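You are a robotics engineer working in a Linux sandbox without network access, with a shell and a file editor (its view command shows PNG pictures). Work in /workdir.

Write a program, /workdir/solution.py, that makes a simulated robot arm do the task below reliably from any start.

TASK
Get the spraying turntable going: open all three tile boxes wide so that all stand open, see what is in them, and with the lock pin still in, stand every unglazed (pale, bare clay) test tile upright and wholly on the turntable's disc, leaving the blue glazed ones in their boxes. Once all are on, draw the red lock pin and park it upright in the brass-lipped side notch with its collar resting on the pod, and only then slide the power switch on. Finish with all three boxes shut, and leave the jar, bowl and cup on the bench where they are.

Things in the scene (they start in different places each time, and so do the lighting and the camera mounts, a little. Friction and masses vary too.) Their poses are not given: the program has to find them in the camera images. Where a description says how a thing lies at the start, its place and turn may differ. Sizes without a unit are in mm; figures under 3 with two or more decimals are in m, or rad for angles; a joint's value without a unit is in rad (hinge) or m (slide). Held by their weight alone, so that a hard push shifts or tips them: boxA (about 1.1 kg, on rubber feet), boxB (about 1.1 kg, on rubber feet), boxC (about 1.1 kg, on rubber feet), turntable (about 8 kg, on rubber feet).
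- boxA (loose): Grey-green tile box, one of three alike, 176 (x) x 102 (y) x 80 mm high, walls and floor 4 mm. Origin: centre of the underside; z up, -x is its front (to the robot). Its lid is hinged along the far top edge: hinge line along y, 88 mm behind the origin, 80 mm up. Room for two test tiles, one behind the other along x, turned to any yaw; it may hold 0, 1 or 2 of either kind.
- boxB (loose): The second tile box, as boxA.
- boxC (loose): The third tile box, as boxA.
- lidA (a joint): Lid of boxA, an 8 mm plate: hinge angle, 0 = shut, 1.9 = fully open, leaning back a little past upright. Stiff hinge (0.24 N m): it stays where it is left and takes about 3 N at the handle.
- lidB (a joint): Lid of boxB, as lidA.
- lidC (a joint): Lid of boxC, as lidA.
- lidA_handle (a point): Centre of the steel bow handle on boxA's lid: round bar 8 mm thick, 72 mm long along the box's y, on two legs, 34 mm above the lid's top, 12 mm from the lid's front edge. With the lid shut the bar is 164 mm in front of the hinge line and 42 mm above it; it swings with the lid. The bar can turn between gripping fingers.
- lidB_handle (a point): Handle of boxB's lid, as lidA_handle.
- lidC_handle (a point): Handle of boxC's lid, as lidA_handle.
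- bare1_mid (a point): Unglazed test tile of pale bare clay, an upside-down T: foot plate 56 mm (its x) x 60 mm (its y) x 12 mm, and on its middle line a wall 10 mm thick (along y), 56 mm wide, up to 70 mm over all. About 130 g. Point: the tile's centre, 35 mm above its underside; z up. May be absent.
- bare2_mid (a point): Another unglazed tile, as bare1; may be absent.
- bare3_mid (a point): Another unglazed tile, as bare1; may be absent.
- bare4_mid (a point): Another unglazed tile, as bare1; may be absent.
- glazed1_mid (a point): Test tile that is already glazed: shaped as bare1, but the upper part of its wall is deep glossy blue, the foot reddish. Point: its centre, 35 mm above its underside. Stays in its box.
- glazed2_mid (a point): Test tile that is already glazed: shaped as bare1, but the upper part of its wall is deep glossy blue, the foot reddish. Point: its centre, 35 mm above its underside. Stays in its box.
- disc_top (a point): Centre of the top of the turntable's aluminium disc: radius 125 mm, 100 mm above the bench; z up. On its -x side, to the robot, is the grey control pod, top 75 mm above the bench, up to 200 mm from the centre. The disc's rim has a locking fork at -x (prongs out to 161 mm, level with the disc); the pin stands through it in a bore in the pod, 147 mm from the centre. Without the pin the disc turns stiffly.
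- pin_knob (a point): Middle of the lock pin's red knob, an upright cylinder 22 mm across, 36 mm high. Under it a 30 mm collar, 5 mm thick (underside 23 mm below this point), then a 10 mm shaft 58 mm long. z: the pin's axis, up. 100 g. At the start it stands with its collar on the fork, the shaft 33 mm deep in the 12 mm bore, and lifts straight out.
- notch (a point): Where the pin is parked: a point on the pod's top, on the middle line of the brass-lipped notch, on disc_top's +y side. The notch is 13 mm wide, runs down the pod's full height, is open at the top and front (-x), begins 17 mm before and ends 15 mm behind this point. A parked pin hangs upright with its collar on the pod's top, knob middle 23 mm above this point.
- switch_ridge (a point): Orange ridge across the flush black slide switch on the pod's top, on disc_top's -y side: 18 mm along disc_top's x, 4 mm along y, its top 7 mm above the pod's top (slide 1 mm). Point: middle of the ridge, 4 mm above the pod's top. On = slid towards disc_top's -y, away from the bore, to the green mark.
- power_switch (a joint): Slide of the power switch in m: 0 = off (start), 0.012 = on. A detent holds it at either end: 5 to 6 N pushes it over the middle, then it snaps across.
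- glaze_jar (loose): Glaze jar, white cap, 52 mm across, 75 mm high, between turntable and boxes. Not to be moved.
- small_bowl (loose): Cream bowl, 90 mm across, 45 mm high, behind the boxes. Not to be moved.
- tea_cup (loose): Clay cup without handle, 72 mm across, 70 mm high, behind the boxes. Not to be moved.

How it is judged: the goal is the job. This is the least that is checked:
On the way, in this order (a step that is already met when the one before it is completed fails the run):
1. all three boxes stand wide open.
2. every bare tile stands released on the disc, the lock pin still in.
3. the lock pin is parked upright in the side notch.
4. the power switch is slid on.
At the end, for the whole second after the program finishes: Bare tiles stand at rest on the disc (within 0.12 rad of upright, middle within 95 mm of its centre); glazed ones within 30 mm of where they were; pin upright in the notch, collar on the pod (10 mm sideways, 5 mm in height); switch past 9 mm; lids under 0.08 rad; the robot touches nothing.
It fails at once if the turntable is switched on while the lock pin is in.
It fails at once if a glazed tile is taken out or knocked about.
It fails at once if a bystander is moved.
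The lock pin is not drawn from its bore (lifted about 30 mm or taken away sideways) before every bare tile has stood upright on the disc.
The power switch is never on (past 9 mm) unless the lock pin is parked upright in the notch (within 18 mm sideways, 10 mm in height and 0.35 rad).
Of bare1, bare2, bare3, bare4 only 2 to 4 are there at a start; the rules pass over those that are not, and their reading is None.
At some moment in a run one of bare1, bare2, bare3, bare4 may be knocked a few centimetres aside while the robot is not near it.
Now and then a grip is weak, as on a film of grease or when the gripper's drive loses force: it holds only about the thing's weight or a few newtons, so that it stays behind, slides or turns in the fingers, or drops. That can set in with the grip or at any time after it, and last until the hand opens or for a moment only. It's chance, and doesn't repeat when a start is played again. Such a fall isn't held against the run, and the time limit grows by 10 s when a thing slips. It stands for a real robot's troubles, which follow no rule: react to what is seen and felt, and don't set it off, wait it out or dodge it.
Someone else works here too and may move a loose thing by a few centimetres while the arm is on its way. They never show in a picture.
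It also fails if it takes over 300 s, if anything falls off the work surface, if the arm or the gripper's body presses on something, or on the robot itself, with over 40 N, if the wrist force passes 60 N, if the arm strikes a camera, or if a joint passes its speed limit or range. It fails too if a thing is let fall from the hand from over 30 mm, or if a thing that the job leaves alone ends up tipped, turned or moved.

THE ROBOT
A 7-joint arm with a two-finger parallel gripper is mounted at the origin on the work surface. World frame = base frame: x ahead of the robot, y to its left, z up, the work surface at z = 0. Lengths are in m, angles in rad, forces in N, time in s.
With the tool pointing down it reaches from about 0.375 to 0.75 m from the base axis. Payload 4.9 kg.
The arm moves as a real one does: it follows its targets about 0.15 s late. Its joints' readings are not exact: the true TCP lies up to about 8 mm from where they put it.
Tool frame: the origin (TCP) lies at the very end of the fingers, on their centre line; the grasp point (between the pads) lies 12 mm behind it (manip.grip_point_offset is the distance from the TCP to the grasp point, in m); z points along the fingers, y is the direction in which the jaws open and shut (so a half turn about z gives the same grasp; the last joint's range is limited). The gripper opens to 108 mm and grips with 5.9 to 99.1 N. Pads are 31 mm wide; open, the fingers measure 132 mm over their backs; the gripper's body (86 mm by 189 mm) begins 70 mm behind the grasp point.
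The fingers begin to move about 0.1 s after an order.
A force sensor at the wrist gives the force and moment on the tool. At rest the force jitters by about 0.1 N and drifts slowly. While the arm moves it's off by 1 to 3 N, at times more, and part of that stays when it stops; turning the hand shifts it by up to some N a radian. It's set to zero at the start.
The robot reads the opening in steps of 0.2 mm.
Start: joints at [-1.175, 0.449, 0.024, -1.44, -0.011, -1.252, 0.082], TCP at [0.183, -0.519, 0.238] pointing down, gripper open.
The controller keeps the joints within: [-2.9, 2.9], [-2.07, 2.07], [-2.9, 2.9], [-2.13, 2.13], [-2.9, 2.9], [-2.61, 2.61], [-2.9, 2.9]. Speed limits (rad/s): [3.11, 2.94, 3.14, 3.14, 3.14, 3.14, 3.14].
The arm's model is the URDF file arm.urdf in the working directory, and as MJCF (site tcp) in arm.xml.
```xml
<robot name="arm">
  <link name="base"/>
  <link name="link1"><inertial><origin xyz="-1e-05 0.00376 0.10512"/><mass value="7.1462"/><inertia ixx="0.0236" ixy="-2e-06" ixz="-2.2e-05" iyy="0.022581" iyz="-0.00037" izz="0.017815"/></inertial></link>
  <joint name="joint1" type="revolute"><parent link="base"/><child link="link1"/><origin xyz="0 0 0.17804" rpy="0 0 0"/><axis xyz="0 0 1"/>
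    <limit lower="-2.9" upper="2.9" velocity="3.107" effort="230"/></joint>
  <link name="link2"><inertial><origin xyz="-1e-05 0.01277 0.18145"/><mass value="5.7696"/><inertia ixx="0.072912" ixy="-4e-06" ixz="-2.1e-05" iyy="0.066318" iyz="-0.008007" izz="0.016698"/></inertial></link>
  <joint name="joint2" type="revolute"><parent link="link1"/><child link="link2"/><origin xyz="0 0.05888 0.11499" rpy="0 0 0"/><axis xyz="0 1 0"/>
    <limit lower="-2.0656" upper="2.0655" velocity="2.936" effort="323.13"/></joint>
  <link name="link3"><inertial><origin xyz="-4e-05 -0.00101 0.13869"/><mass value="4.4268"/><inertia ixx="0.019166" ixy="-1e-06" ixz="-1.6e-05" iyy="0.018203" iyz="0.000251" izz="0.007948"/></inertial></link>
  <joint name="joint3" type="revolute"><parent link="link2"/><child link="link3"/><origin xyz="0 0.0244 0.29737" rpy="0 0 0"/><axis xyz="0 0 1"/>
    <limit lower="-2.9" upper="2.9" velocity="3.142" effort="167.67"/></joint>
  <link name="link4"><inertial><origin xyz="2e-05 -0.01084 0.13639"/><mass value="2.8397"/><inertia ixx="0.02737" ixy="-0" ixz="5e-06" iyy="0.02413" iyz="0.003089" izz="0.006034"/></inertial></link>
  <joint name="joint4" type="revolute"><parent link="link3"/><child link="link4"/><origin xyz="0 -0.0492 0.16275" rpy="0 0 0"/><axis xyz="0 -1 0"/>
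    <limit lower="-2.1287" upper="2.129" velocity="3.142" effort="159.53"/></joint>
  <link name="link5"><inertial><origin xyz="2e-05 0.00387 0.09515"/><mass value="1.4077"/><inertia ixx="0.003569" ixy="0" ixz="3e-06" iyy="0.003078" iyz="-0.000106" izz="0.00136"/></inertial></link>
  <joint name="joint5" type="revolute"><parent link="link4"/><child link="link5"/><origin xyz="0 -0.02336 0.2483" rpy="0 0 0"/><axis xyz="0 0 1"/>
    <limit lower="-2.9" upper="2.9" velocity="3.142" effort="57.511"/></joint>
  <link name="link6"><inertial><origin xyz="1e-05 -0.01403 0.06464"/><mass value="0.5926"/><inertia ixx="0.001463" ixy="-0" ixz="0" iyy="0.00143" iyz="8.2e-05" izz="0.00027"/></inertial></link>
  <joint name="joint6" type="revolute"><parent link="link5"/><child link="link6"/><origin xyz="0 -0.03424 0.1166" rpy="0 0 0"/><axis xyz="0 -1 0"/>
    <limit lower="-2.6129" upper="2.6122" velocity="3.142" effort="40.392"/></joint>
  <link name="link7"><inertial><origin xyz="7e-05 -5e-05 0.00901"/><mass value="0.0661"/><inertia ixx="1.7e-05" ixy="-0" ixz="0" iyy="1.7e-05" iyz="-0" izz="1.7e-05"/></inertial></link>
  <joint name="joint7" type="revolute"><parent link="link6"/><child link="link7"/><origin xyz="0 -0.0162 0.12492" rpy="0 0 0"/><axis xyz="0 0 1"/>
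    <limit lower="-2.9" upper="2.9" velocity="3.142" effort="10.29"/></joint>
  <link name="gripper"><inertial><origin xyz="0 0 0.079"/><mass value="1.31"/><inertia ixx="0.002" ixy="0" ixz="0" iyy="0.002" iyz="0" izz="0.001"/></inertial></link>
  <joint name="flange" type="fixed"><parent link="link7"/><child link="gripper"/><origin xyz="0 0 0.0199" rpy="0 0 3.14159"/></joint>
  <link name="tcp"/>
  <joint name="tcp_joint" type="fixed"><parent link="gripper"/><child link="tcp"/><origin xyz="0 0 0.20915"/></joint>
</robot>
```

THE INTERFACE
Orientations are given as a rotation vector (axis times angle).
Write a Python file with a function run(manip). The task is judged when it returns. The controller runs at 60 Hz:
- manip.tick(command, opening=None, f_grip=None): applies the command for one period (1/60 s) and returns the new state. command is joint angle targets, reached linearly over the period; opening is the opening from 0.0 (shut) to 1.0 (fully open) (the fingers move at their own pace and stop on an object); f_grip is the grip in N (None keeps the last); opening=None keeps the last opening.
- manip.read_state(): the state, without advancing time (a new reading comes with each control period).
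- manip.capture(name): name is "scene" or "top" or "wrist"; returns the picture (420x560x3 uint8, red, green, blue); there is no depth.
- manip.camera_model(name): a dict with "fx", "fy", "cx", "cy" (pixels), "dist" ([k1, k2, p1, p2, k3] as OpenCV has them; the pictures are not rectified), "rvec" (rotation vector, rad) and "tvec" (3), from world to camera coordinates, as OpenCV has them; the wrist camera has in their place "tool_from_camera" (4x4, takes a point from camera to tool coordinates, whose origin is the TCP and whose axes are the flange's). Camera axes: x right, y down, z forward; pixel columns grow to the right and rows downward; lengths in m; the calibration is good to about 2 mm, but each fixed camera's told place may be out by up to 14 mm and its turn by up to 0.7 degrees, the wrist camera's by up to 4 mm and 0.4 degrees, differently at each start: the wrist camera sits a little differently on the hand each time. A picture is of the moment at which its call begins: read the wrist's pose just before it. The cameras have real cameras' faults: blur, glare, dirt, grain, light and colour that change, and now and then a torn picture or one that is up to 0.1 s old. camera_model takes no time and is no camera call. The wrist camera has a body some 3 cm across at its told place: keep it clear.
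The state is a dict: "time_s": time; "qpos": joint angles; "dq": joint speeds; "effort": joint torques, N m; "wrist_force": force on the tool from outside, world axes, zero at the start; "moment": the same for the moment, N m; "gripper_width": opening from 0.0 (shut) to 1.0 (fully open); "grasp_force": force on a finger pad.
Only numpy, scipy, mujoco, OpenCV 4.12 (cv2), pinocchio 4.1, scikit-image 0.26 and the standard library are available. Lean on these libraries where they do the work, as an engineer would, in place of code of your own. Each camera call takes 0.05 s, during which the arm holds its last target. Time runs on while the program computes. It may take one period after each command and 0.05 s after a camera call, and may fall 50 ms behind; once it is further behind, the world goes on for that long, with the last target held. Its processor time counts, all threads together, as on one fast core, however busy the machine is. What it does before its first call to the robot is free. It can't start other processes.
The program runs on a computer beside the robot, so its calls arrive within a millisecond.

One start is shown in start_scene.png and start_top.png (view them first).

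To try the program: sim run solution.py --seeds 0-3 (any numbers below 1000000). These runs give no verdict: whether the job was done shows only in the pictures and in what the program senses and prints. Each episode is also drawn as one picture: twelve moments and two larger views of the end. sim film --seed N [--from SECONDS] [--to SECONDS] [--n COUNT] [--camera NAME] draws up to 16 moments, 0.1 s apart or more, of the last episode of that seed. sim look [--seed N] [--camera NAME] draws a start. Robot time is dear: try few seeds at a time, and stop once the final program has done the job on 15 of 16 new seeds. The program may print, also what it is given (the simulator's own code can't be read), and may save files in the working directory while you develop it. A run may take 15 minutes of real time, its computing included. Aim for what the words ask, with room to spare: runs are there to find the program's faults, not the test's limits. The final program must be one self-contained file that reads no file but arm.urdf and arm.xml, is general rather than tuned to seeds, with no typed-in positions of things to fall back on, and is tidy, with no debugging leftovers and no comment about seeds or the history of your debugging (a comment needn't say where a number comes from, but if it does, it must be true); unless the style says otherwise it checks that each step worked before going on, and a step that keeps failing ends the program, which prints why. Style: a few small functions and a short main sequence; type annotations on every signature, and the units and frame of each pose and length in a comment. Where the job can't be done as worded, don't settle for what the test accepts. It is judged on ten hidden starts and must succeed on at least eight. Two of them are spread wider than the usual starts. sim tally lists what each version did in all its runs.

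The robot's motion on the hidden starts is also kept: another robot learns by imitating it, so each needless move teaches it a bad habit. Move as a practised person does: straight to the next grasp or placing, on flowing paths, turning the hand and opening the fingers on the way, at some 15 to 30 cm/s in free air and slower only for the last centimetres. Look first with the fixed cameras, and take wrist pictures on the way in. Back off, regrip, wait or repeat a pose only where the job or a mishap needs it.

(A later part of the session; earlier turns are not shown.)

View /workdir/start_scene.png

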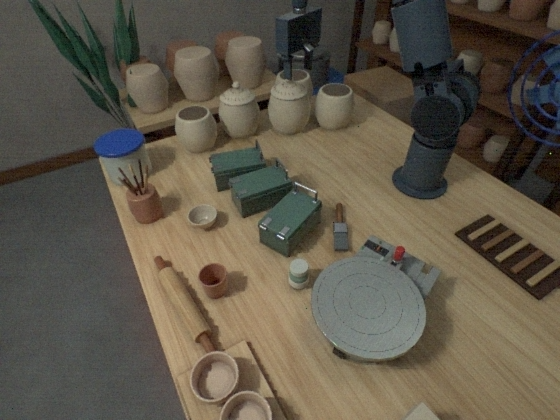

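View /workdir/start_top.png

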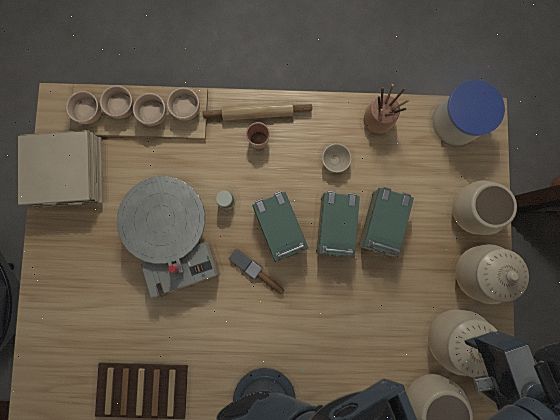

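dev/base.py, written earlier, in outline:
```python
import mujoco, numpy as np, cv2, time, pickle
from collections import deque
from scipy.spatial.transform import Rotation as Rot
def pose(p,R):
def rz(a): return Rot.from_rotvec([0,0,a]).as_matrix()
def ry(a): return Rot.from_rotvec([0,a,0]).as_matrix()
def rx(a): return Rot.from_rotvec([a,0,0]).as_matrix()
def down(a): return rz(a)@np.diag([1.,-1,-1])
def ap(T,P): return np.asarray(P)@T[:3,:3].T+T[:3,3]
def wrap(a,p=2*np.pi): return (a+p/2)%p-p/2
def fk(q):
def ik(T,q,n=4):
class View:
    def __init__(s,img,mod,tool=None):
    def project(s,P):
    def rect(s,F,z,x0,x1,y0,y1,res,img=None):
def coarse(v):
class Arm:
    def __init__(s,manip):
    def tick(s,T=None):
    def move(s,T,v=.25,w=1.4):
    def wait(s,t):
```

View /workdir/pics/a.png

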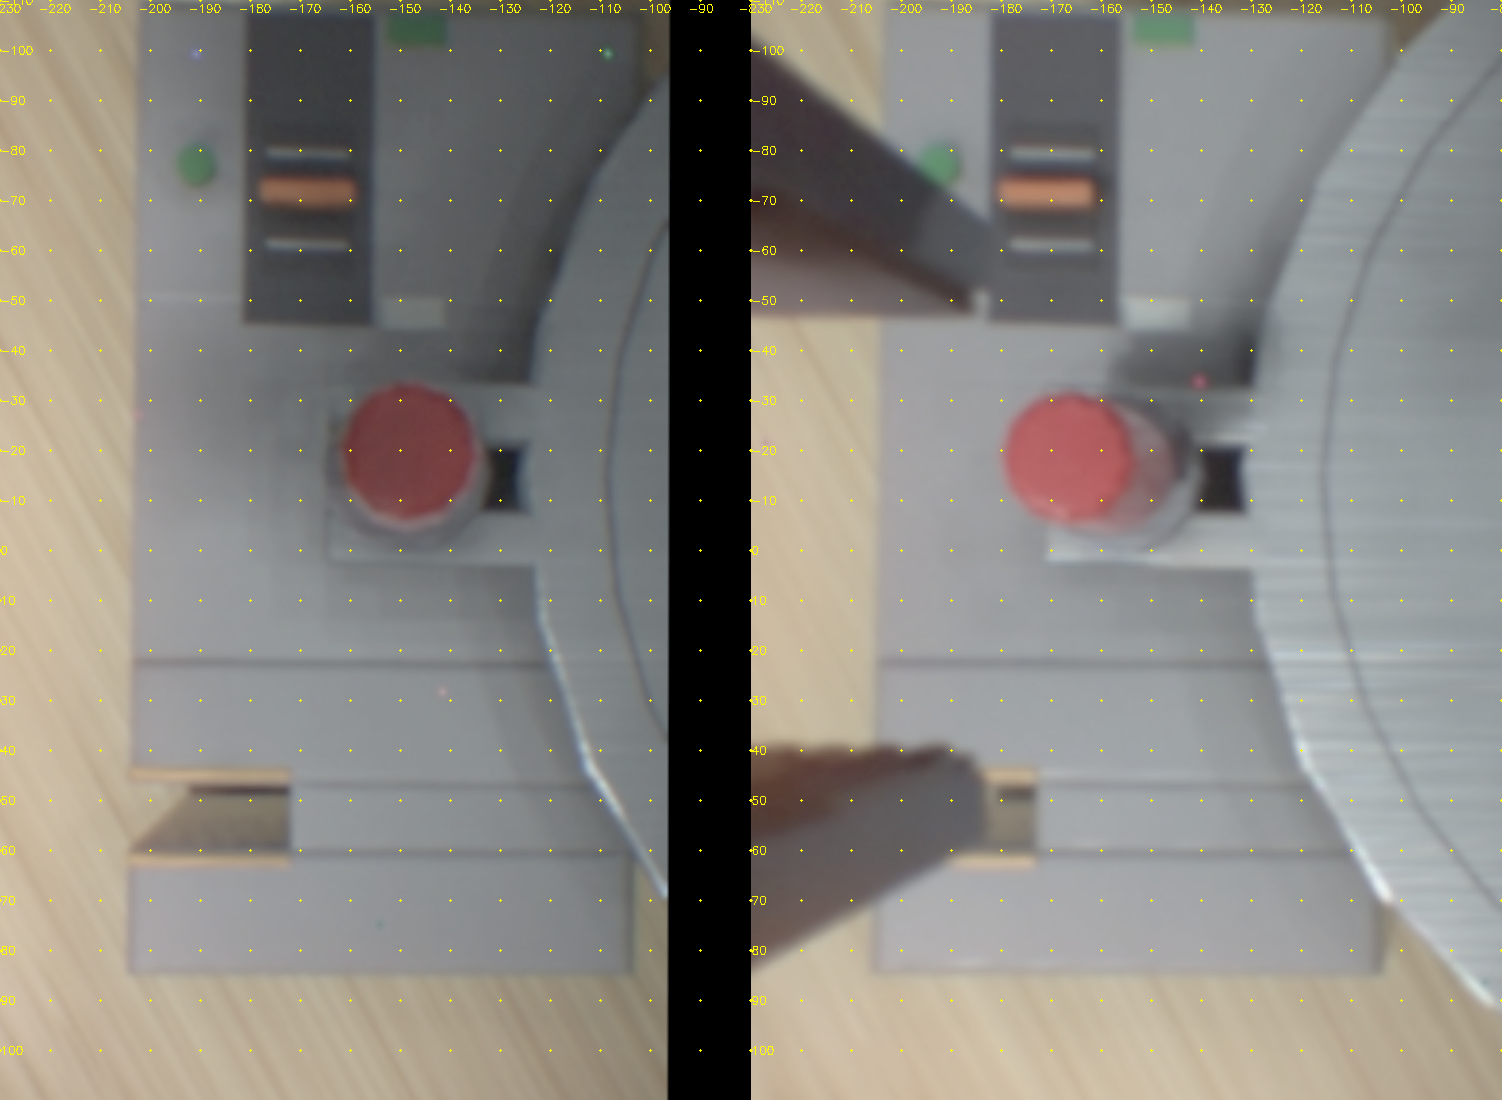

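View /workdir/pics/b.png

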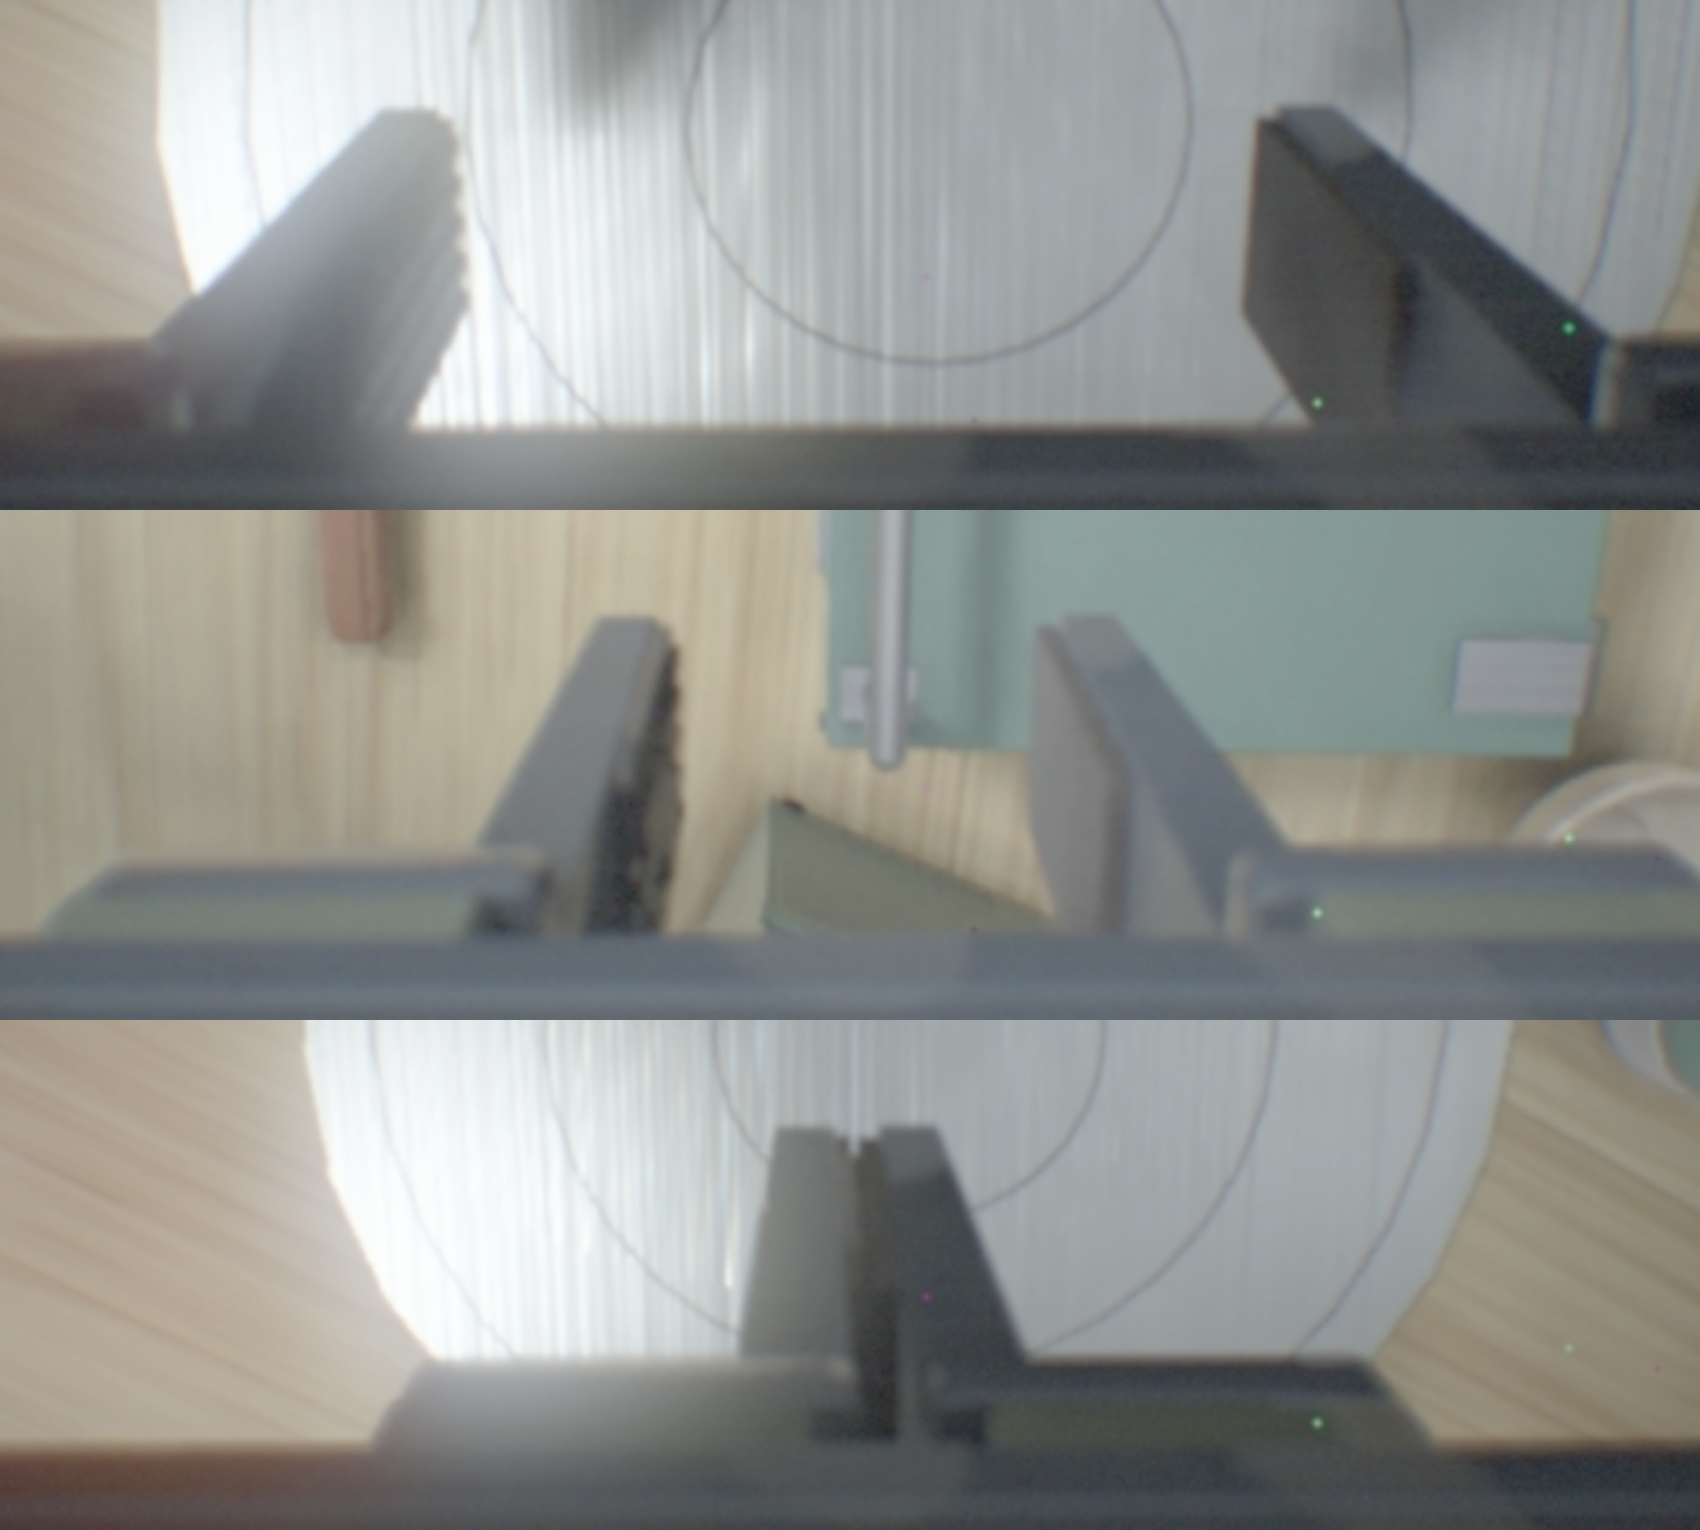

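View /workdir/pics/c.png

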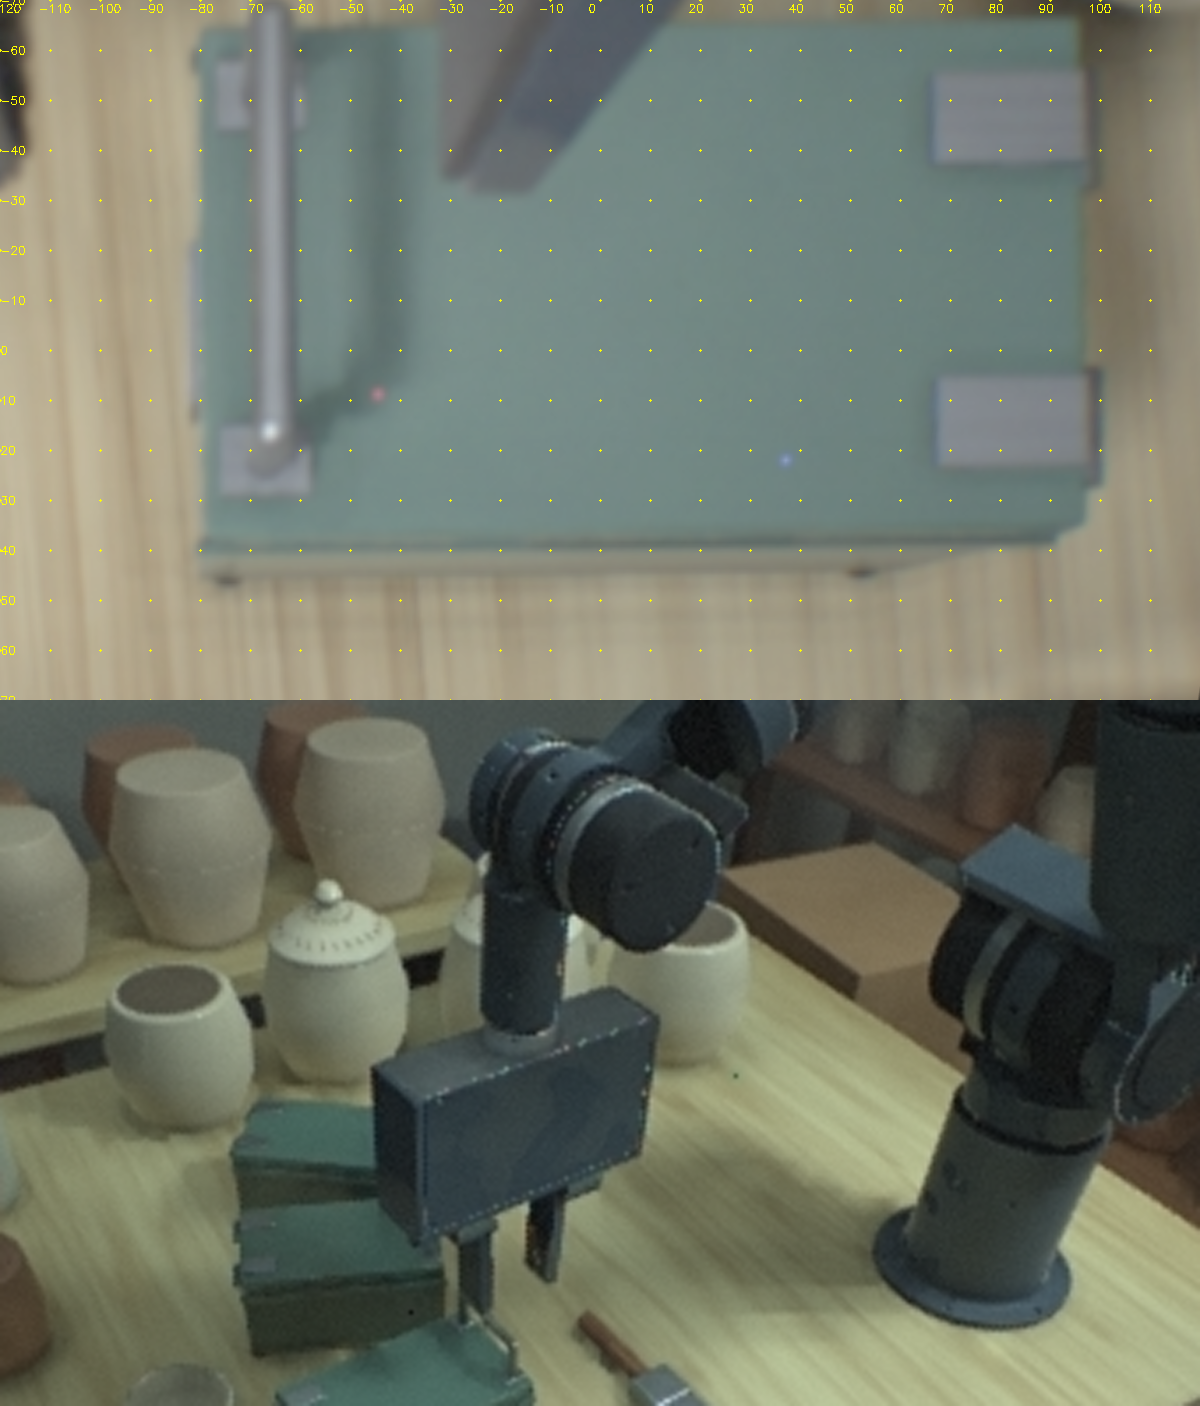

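```bash
cd /workdir; cat > dev/t5.py <<'E'
import sys;sys.path.insert(0,'dev')
from base import *
ims=[]
for s in range(23):
    d=pickle.load(open(f'data/s{s}.pkl','rb'));im=d['wrist'][0]
    ims.append(np.hstack([im[205:330,80:210],im[205:330,385:540]]))
ims.append(ims[0]*0)
cv2.imwrite('pics/a.png',cv2.resize(np.vstack([np.hstack(ims[i:i+4]) for i in range(0,24,4)])[...,::-1],None,fx=1.7,fy=1.7,interpolation=cv2.INTER_CUBIC))
E
python3 dev/t5.py
```

View /workdir/pics/a.png

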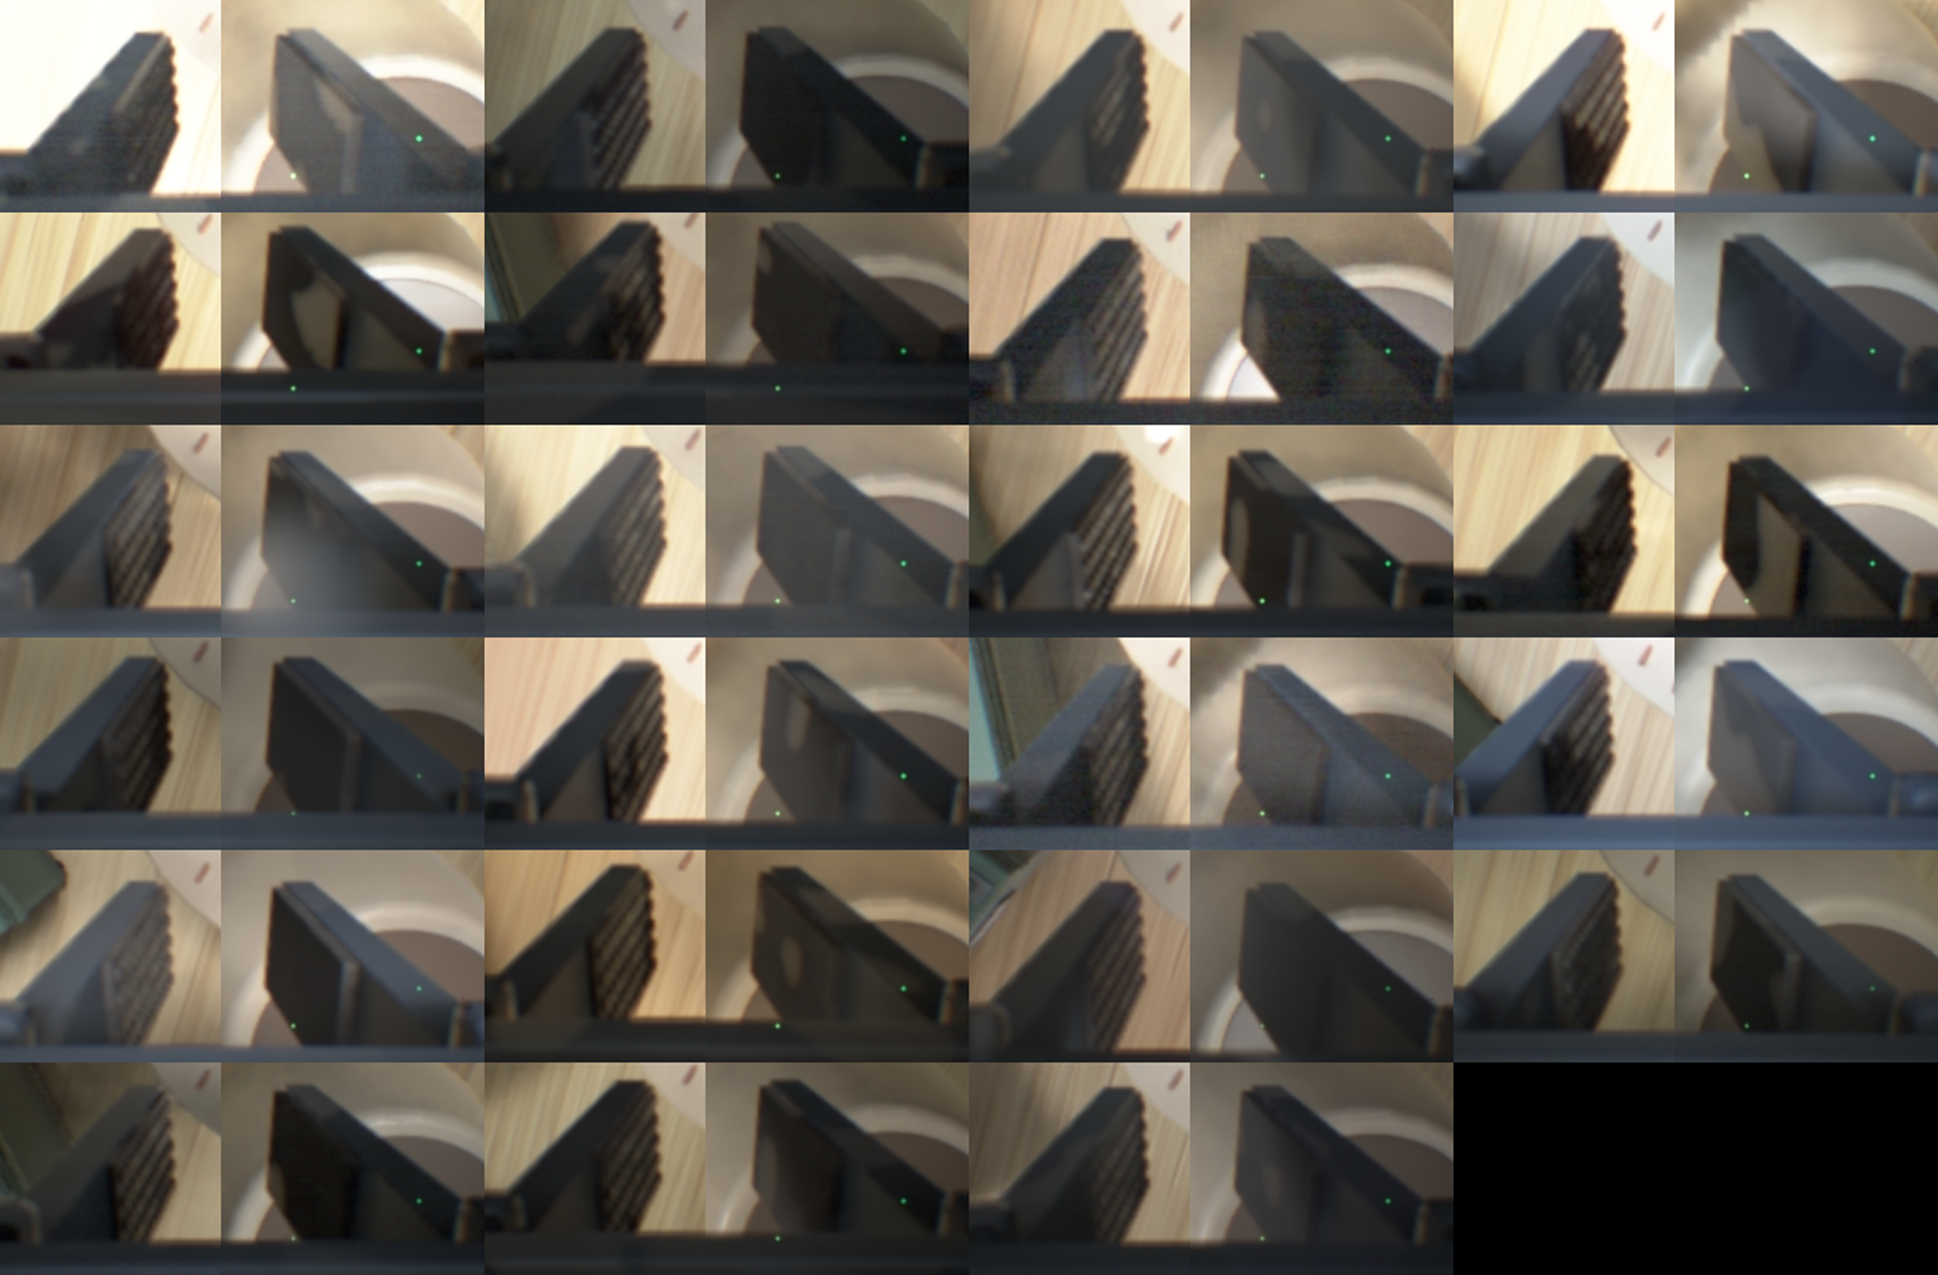

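```bash
cd /workdir; cat > dev/vis.py <<'E'
import sys;sys.path.insert(0,'/workdir/dev')
from base import pose,rz,ry,rx,down,ap,wrap,fk,ik
import numpy as np, cv2, itertools, pickle, time
from numpy.lib.stride_tricks import sliding_window_view
GREEN=np.array([-1.,1,0])*5; DARK=-np.ones(3)*1.2; GREY=np.array([-1.,0,1])*6; RED=-GREEN
def corners(lo,hi): return np.array(list(itertools.product(*zip(lo,hi))),float)
class View:
    def __init__(s,img,mod,cam,tool=None,gap=0):
        s.mod=mod;s.eye=cam[:3,3];s.T=np.linalg.inv(cam)
        s.rgb=cv2.GaussianBlur(cv2.medianBlur(img,3).astype('f4'),(3,3),0.7);s.img=img
        s.log=cv2.log(s.rgb+8)
        if tool is not None:
            for sg in (-1,1):
                s.hide(ap(tool,corners((-.018,sg*(gap/2-.003),-.09),(.018,sg*(gap/2+.014),.002))))
            s.hide(ap(tool,corners((-.06,-.2,-.1),(.023,.2,-.078))))
    def hide(s,P):
        h=cv2.convexHull(s.project(P).astype('i4'));cv2.fillConvexPoly(s.log,h,(np.nan,)*3)
    def project(s,P):
        c=ap(s.T,P);x=c[...,0]/c[...,2];y=c[...,1]/c[...,2];k=s.mod['dist'];r=x*x+y*y
        g=1+r*(k[0]+r*(k[1]+r*k[4]))
        return np.stack([s.mod['fx']*(x*g+2*k[2]*x*y+k[3]*(r+2*x*x))+s.mod['cx'],s.mod['fy']*(y*g+k[2]*(r+2*y*y)+2*k[3]*x*y)+s.mod['cy']],-1)
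def sample(img,uv): return cv2.remap(img,uv.astype('f4'),None,cv2.INTER_LINEAR,borderValue=(np.nan,)*3)
def edges(pts,contrast,step=.006,closed=False):
    pts=np.array(pts,float);rows=[]
    for a,b in zip(pts,np.roll(pts,-1,0) if closed else pts[1:]):
        L=np.linalg.norm(b-a);n=max(1,round(L/step))
        rows+=[np.r_[a+(b-a)*(i+.5)/n,(b-a)/L,contrast] for i in range(n)]
    return np.array(rows)
def rect(x0,x1,y0,y1,z,c,step=.006): return edges([(x0,y0,z),(x1,y0,z),(x1,y1,z),(x0,y1,z)],c,step,True)
def ring(x,y,z,r,c,n,a0=0,a1=2*np.pi):
    a=a0+(a1-a0)*(np.arange(n)+.5)/n;o=np.ones(n)
    return np.c_[x+r*np.cos(a),y+r*np.sin(a),z*o,-np.sin(a),np.cos(a),0*o,np.outer(o,c)]
def shifted(T,d): return pose(T[:3,3]+d[:3],rz(d[3])@T[:3,:3])
def search(v,model,T,radius,turns,res=.002):
    P=ap(T,model[:,:3]);z=np.median(P[:,2]);n=round(radius/res)
    flat=[];
    for a in turns:
        S=shifted(T,np.r_[0,0,0,a]);P=ap(S,model[:,:3]);t=model[:,3:6]@S[:3,:3].T
        Q=v.eye[:2]+(P[:,:2]-v.eye[:2])*((z-v.eye[2])/(P[:,2:]-v.eye[2]));side=1.2*res*np.c_[-t[:,1],t[:,0]]
        flat.append([Q+side,Q-side])
    flat=np.array(flat);lo=flat.min((0,1,2));cells=np.rint((flat-lo)/res).astype(int);size=cells.max((0,1,2))+2*n+1
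    X,Y=np.meshgrid(lo[0]+(np.arange(size[0])-n)*res,lo[1]+(np.arange(size[1])-n)*res,indexing='ij')
    plane=sample(v.log,v.project(np.dstack([X,Y,np.full_like(X,z)])))
    kinds,kind=np.unique(model[:,6:9],axis=0,return_inverse=True)
    W=sliding_window_view(np.ascontiguousarray(np.moveaxis(plane@kinds.T.astype('f4'),2,0)),(2*n+1,2*n+1),(1,2))
    S=np.array([np.fmax(np.minimum(W[kind,i[:,0],i[:,1]]-W[kind,o[:,0],o[:,1]],1),0).mean(0) for i,o in cells])
    k,i,j=np.unravel_index(S.argmax(),S.shape)
    return shifted(T,np.array([(i-n)*res,(j-n)*res,0,turns[k]])),S.max()
def refine(v,model,T,reaches=(6,3,2,2),stiff=(0,0,0,0),dbg=None):
    total=np.zeros(4)
    for reach in reaches:
        P=ap(T,model[:,:3]);uv=v.project(P);t=v.project(P+1e-4*model[:,3:6]@T[:3,:3].T)-uv
        nrm=np.c_[-t[:,1],t[:,0]]/np.linalg.norm(t,axis=1)[:,None]
        s=np.arange(-reach-1,reach+1.01,.5);at=uv[:,None]+s[:,None]*nrm[:,None]
        f=np.einsum('nsc,nc->ns',sample(v.log,at),model[:,6:9]);step=f[:,:-4]-f[:,4:];seen=np.isfinite(step).all(1);step=np.nan_to_num(step)
        if reach<=2:
            c=np.nan_to_num(sample(v.rgb,at));peak=np.linalg.norm(c[:,:-4]-c[:,4:],axis=2)
        else: peak=step
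        k=np.clip(peak.argmax(1),1,peak.shape[1]-2);r=np.arange(len(k));a,b,c=peak[r,k-1],peak[r,k],peak[r,k+1]
        off=s[k+2]+.5*np.clip((c-a)/np.maximum(2*(2*b-a-c),1e-6),-1,1)
        w=np.clip(step.max(1)*2,0,1)*seen
        J=np.stack([((v.project(ap(shifted(T,d*1e-4),model[:,:3]))-uv)*nrm).sum(1)/1e-4 for d in np.eye(4)],1)
        K=np.diag(np.array(stiff)+10.);d=np.zeros(4)
        for _ in range(4):
            u=w/(1+((off-J@d)/(.3*reach))**2);d=np.linalg.solve(J.T@(J*u[:,None])+K,J.T@(u*off)-K@total)
        T=shifted(T,d);total+=d
    good=(np.abs(off-J@d)<1)&(w>.4)
    if dbg is not None: dbg.update(uv=uv+nrm*off[:,None],good=good,seen=seen,res=off-J@d,w=w)
    return T,good.sum()/max(seen.sum(),len(model)/3)
def draw(v,model,T,dbg=None,k=2,im=None):
    if im is None: im=cv2.resize(((v.img[...,::-1]/255.)**.75*255).astype('u1'),None,fx=k,fy=k,interpolation=cv2.INTER_CUBIC)
    uv=v.project(ap(T,model[:,:3]))
    for i,p in enumerate(uv):
        c=(0,255,255) if dbg is None else (0,255,0) if dbg['good'][i] else (0,0,255) if dbg['seen'][i] else (255,0,0)
        cv2.circle(im,tuple(np.rint(((p+.5)*k-.5)*16).astype(int).tolist()),16,c,-1,cv2.LINE_AA,4)
    return im
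def mosaic(ims,n):
    ims=list(ims)
    while len(ims)%n: ims.append(ims[0]*0)
    return np.vstack([np.hstack(ims[i:i+n]) for i in range(0,len(ims),n)])
def finger_model(gap,hw=.0155,th=.011,pw=.0145,pi=0.):
    rows=[]
    for sg in(-1,1):
        y=lambda a:sg*(gap/2+a)
        for pts,st in (([(hw,y(th),-.04),(hw,y(th),-.002)],.004),([(hw,y(th-.001),0),(hw,y(.0045),0)],.001),([(pw-.002,y(pi),0),(-pw+.002,y(pi),0)],.0025)):
            rows.append(edges(pts[::-sg] if 0 else pts[::sg],DARK,st))
    return np.vstack(rows)
E
cat > dev/t6.py <<'E'
from vis import *
ims=[];out=[];R=[]
for s in range(23):
    d=pickle.load(open(f'data/s{s}.pkl','rb'));m=d['wrist_m'];tool=pose([0,0,0],down(0))
    M=finger_model(.108);o=[]
    for im in d['wrist']:
        v=View(im,m,tool@m['tool_from_camera']);t=time.process_time()
        T,sc=search(v,M[np.abs(M[:,5])<.5],tool,.007,[0],.0006);dbg={}
        T,q=refine(v,M,T,dbg=dbg);o.append(np.r_[T[:3,3]*1e3,np.degrees(np.arctan2(T[1,0],T[0,0])),q])
    out.append(o[0]);R.append(dbg['res']);print(s,np.round(o[0],2),np.round(o[1]-o[0],2),round(sc,2),'%.3f'%(time.process_time()-t))
    im=draw(v,M,T,dbg,3);ims.append(np.hstack([im[615:950,300:630],im[615:950,1155:1560]]))
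print(np.mean(out,0),np.std(out,0));print(np.median(R,0).round(1))
cv2.imwrite('pics/a.png',mosaic(ims[:6],2))
E
PYTHONPATH=dev python3 dev/t6.py
```

View /workdir/pics/a.png

```text
Traceback (most recent call last):
  File "/workdir/dev/t6.py", line 1, in <module>
    from vis import *
  File "/workdir/dev/vis.py", line 2, in <module>
    from base import pose,rz,ry,rx,down,ap,wrap,fk,ik
  File "/workdir/dev/base.py", line 1, in <module>
    import mujoco, numpy as np, cv2, time, pickle
ModuleNotFoundError: No module named 'cv2'
```

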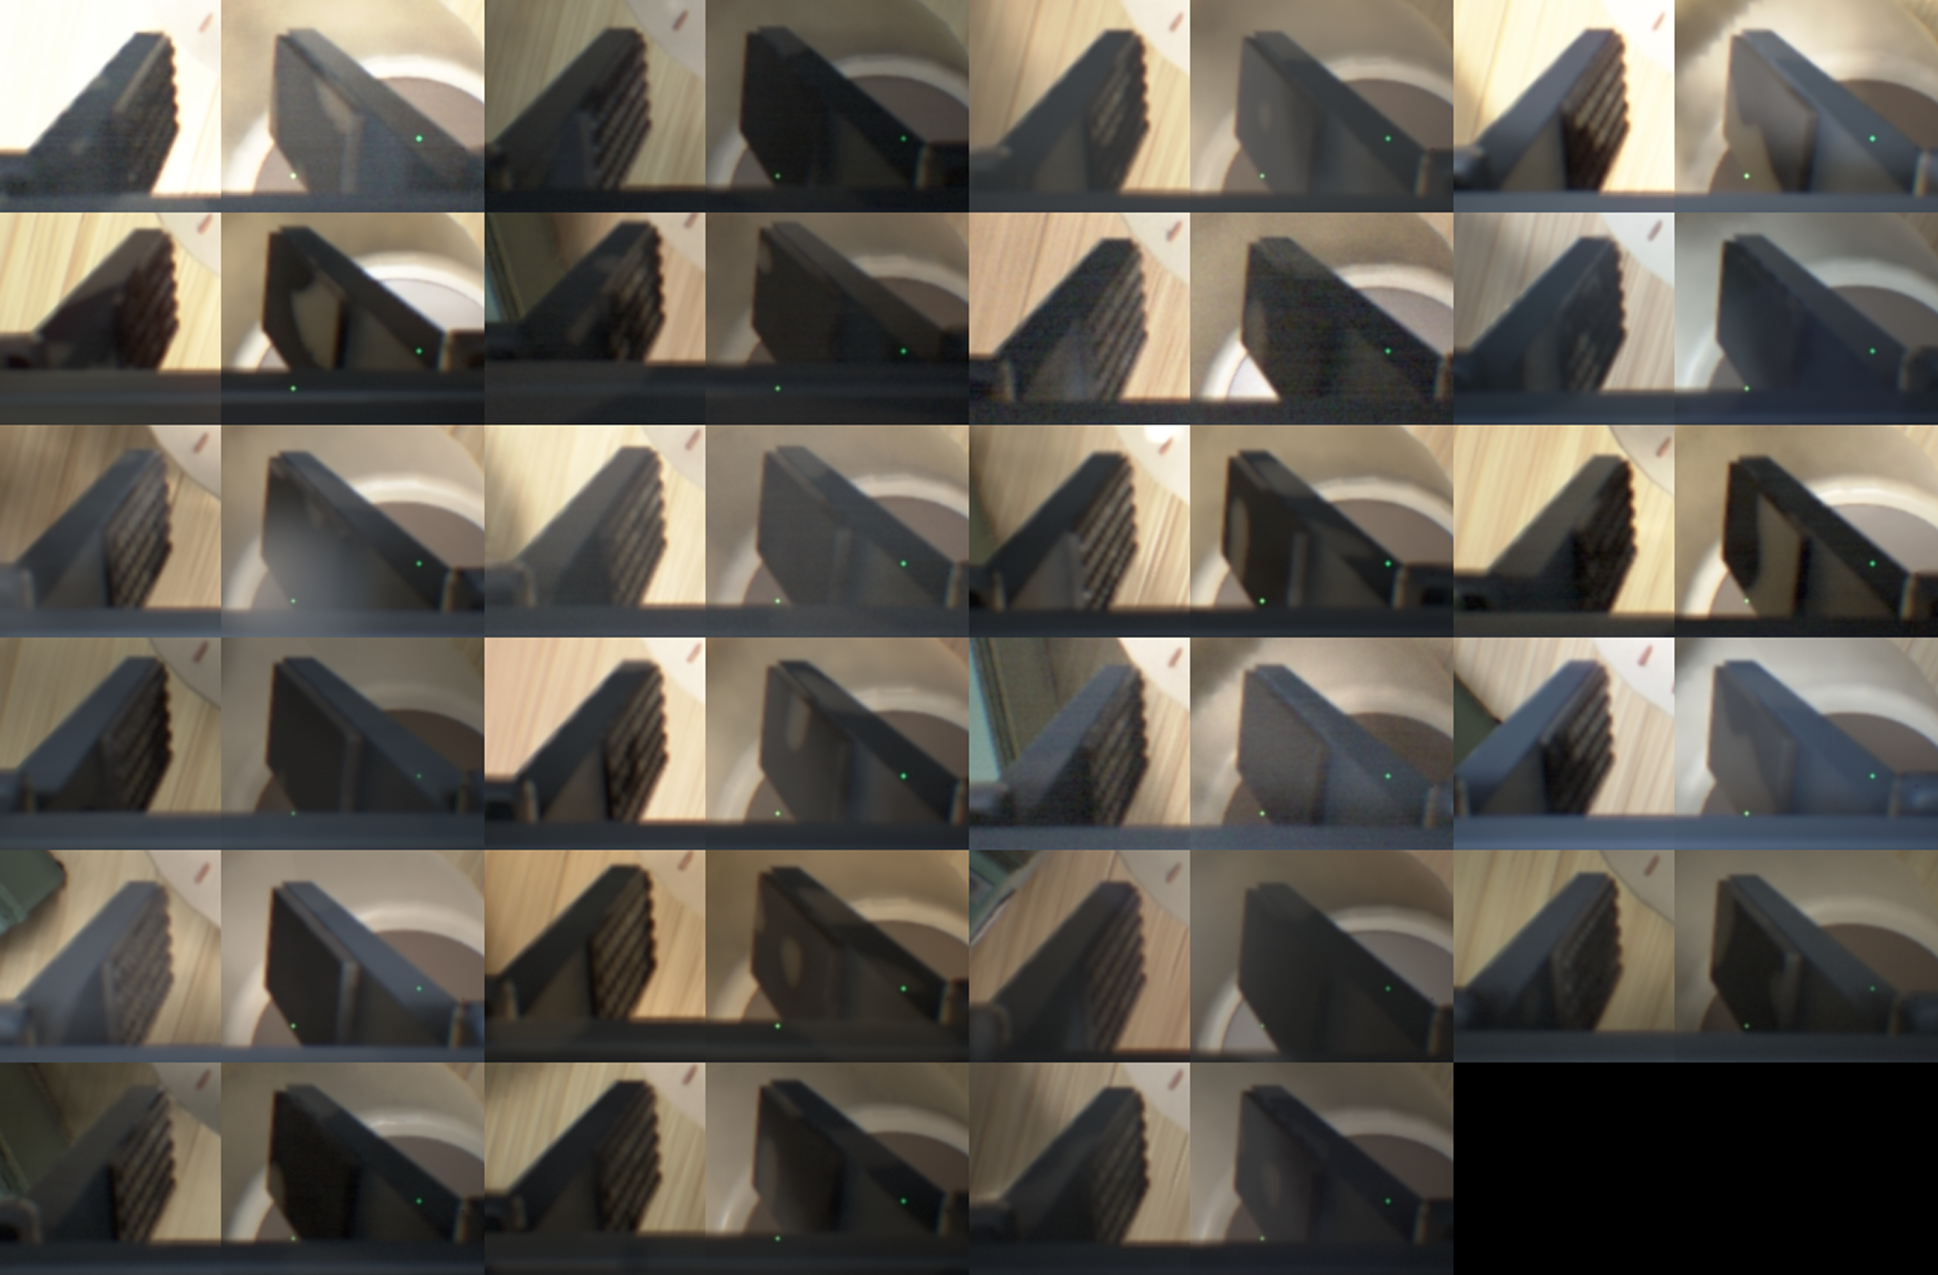

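```bash
cd /workdir; python3 dev/t6.py
```

View /workdir/pics/a.png

```text
0 [-2.5  -1.62  1.99  0.71  0.83] [ 0.   -0.   -0.02  0.01  0.  ] 0.86 0.006
1 [-1.78  1.99  1.17  0.32  0.94] [-0.01 -0.01 -0.03  0.   -0.02] 0.99 0.005
2 [-3.07 -1.5   0.1  -0.07  0.92] [-0.01  0.01 -0.01  0.    0.  ] 0.94 0.005
3 [-1.35 -1.26  4.14  0.05  0.85] [-0.  0. -0. -0.  0.] 0.69 0.005
4 [ 0.6  -0.76 -2.15  0.41  0.92] [0.01 0.02 0.01 0.   0.  ] 1.0 0.005
5 [ 2.65 -1.73 -1.02  0.04  0.92] [ 0.   -0.02 -0.01 -0.01  0.  ] 0.97 0.005
6 [-0.43 -1.87  3.54  0.35  0.9 ] [0.04 0.01 0.05 0.02 0.02] 0.75 0.006
7 [-0.39  0.29  1.92  0.43  0.88] [ 0.01 -0.01  0.    0.01  0.  ] 0.99 0.006
8 [-1.09  0.42  1.63 -0.17  0.9 ] [-0.03 -0.03 -0.11 -0.01  0.  ] 0.83 0.006
9 [ 0.07 -2.43  1.69  0.18  0.88] [ 0.    0.   -0.02  0.    0.  ] 0.9 0.005
10 [-2.44  1.88 -1.48  0.33  0.92] [ 0.01  0.   -0.   -0.01  0.02] 1.0 0.006
11 [-3.25 -2.28 -0.26 -0.08  0.92] [ 0.01  0.01  0.02 -0.    0.02] 1.0 0.005
12 [ 1.09 -0.29  3.18  0.06  0.92] [ 0.02  0.01  0.03 -0.01 -0.02] 0.92 0.006
13 [-0.17 -3.02  2.35  0.09  0.92] [-0.   -0.01 -0.02 -0.    0.  ] 0.9 0.006
14 [-1.87 -1.61  0.97  0.22  0.75] [ 0.07  0.05  0.17 -0.03  0.02] 0.9 0.005
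15 [0.13 3.04 3.15 0.14 0.85] [-0.01 -0.01 -0.03  0.    0.  ] 0.8 0.005
16 [-2.33 -0.3   2.85  0.03  0.88] [-0.03 -0.02 -0.04  0.    0.  ] 0.88 0.005
17 [ 2.16 -0.28  3.37 -0.14  0.98] [-0.02 -0.01 -0.06  0.   -0.02] 0.78 0.006
18 [-2.48 -1.38  3.17 -0.05  0.9 ] [-0.01  0.    0.01 -0.01  0.  ] 0.72 0.006
19 [-0.93  1.32  0.55 -0.16  0.9 ] [ 0.01  0.    0.01 -0.    0.  ] 1.0 0.005
20 [-0.06 -0.79  2.38  0.23  0.9 ] [ 0.02 -0.01  0.    0.02  0.  ] 0.78 0.006
21 [ 1.1  -1.15  1.77  0.16  0.94] [ 0.01 -0.    0.01 -0.   -0.04] 1.0 0.005
22 [-1.44 -1.36 -0.81  0.36  0.92] [ 0.    0.    0.02 -0.    0.  ] 1.0 0.005
[-0.77282314 -0.63860943  1.48622097  0.14945063  0.89966555] [1.58115746 1.49748026 1.70733882 0.21709615 0.04605498]
[-1.3 -1.  -0.8 -0.5 -0.3  0.   0.3  0.7  0.9  1.3  0.   0.   0.   0.
  0.  -0.  -0.1 -0.4  0.4 -0.8  0.6 -0.7  0.4 -0.5  0.   0.2  2.   0.7
  0.4  0.2  0.  -0.  -0.3 -0.4 -0.7 -0.9 -0.1 -0.   0.   0.   0.   0.
 -0.  -0.  -0.   0.  -0.  -0.   0.  -0.  -0.1 -0.1]
```

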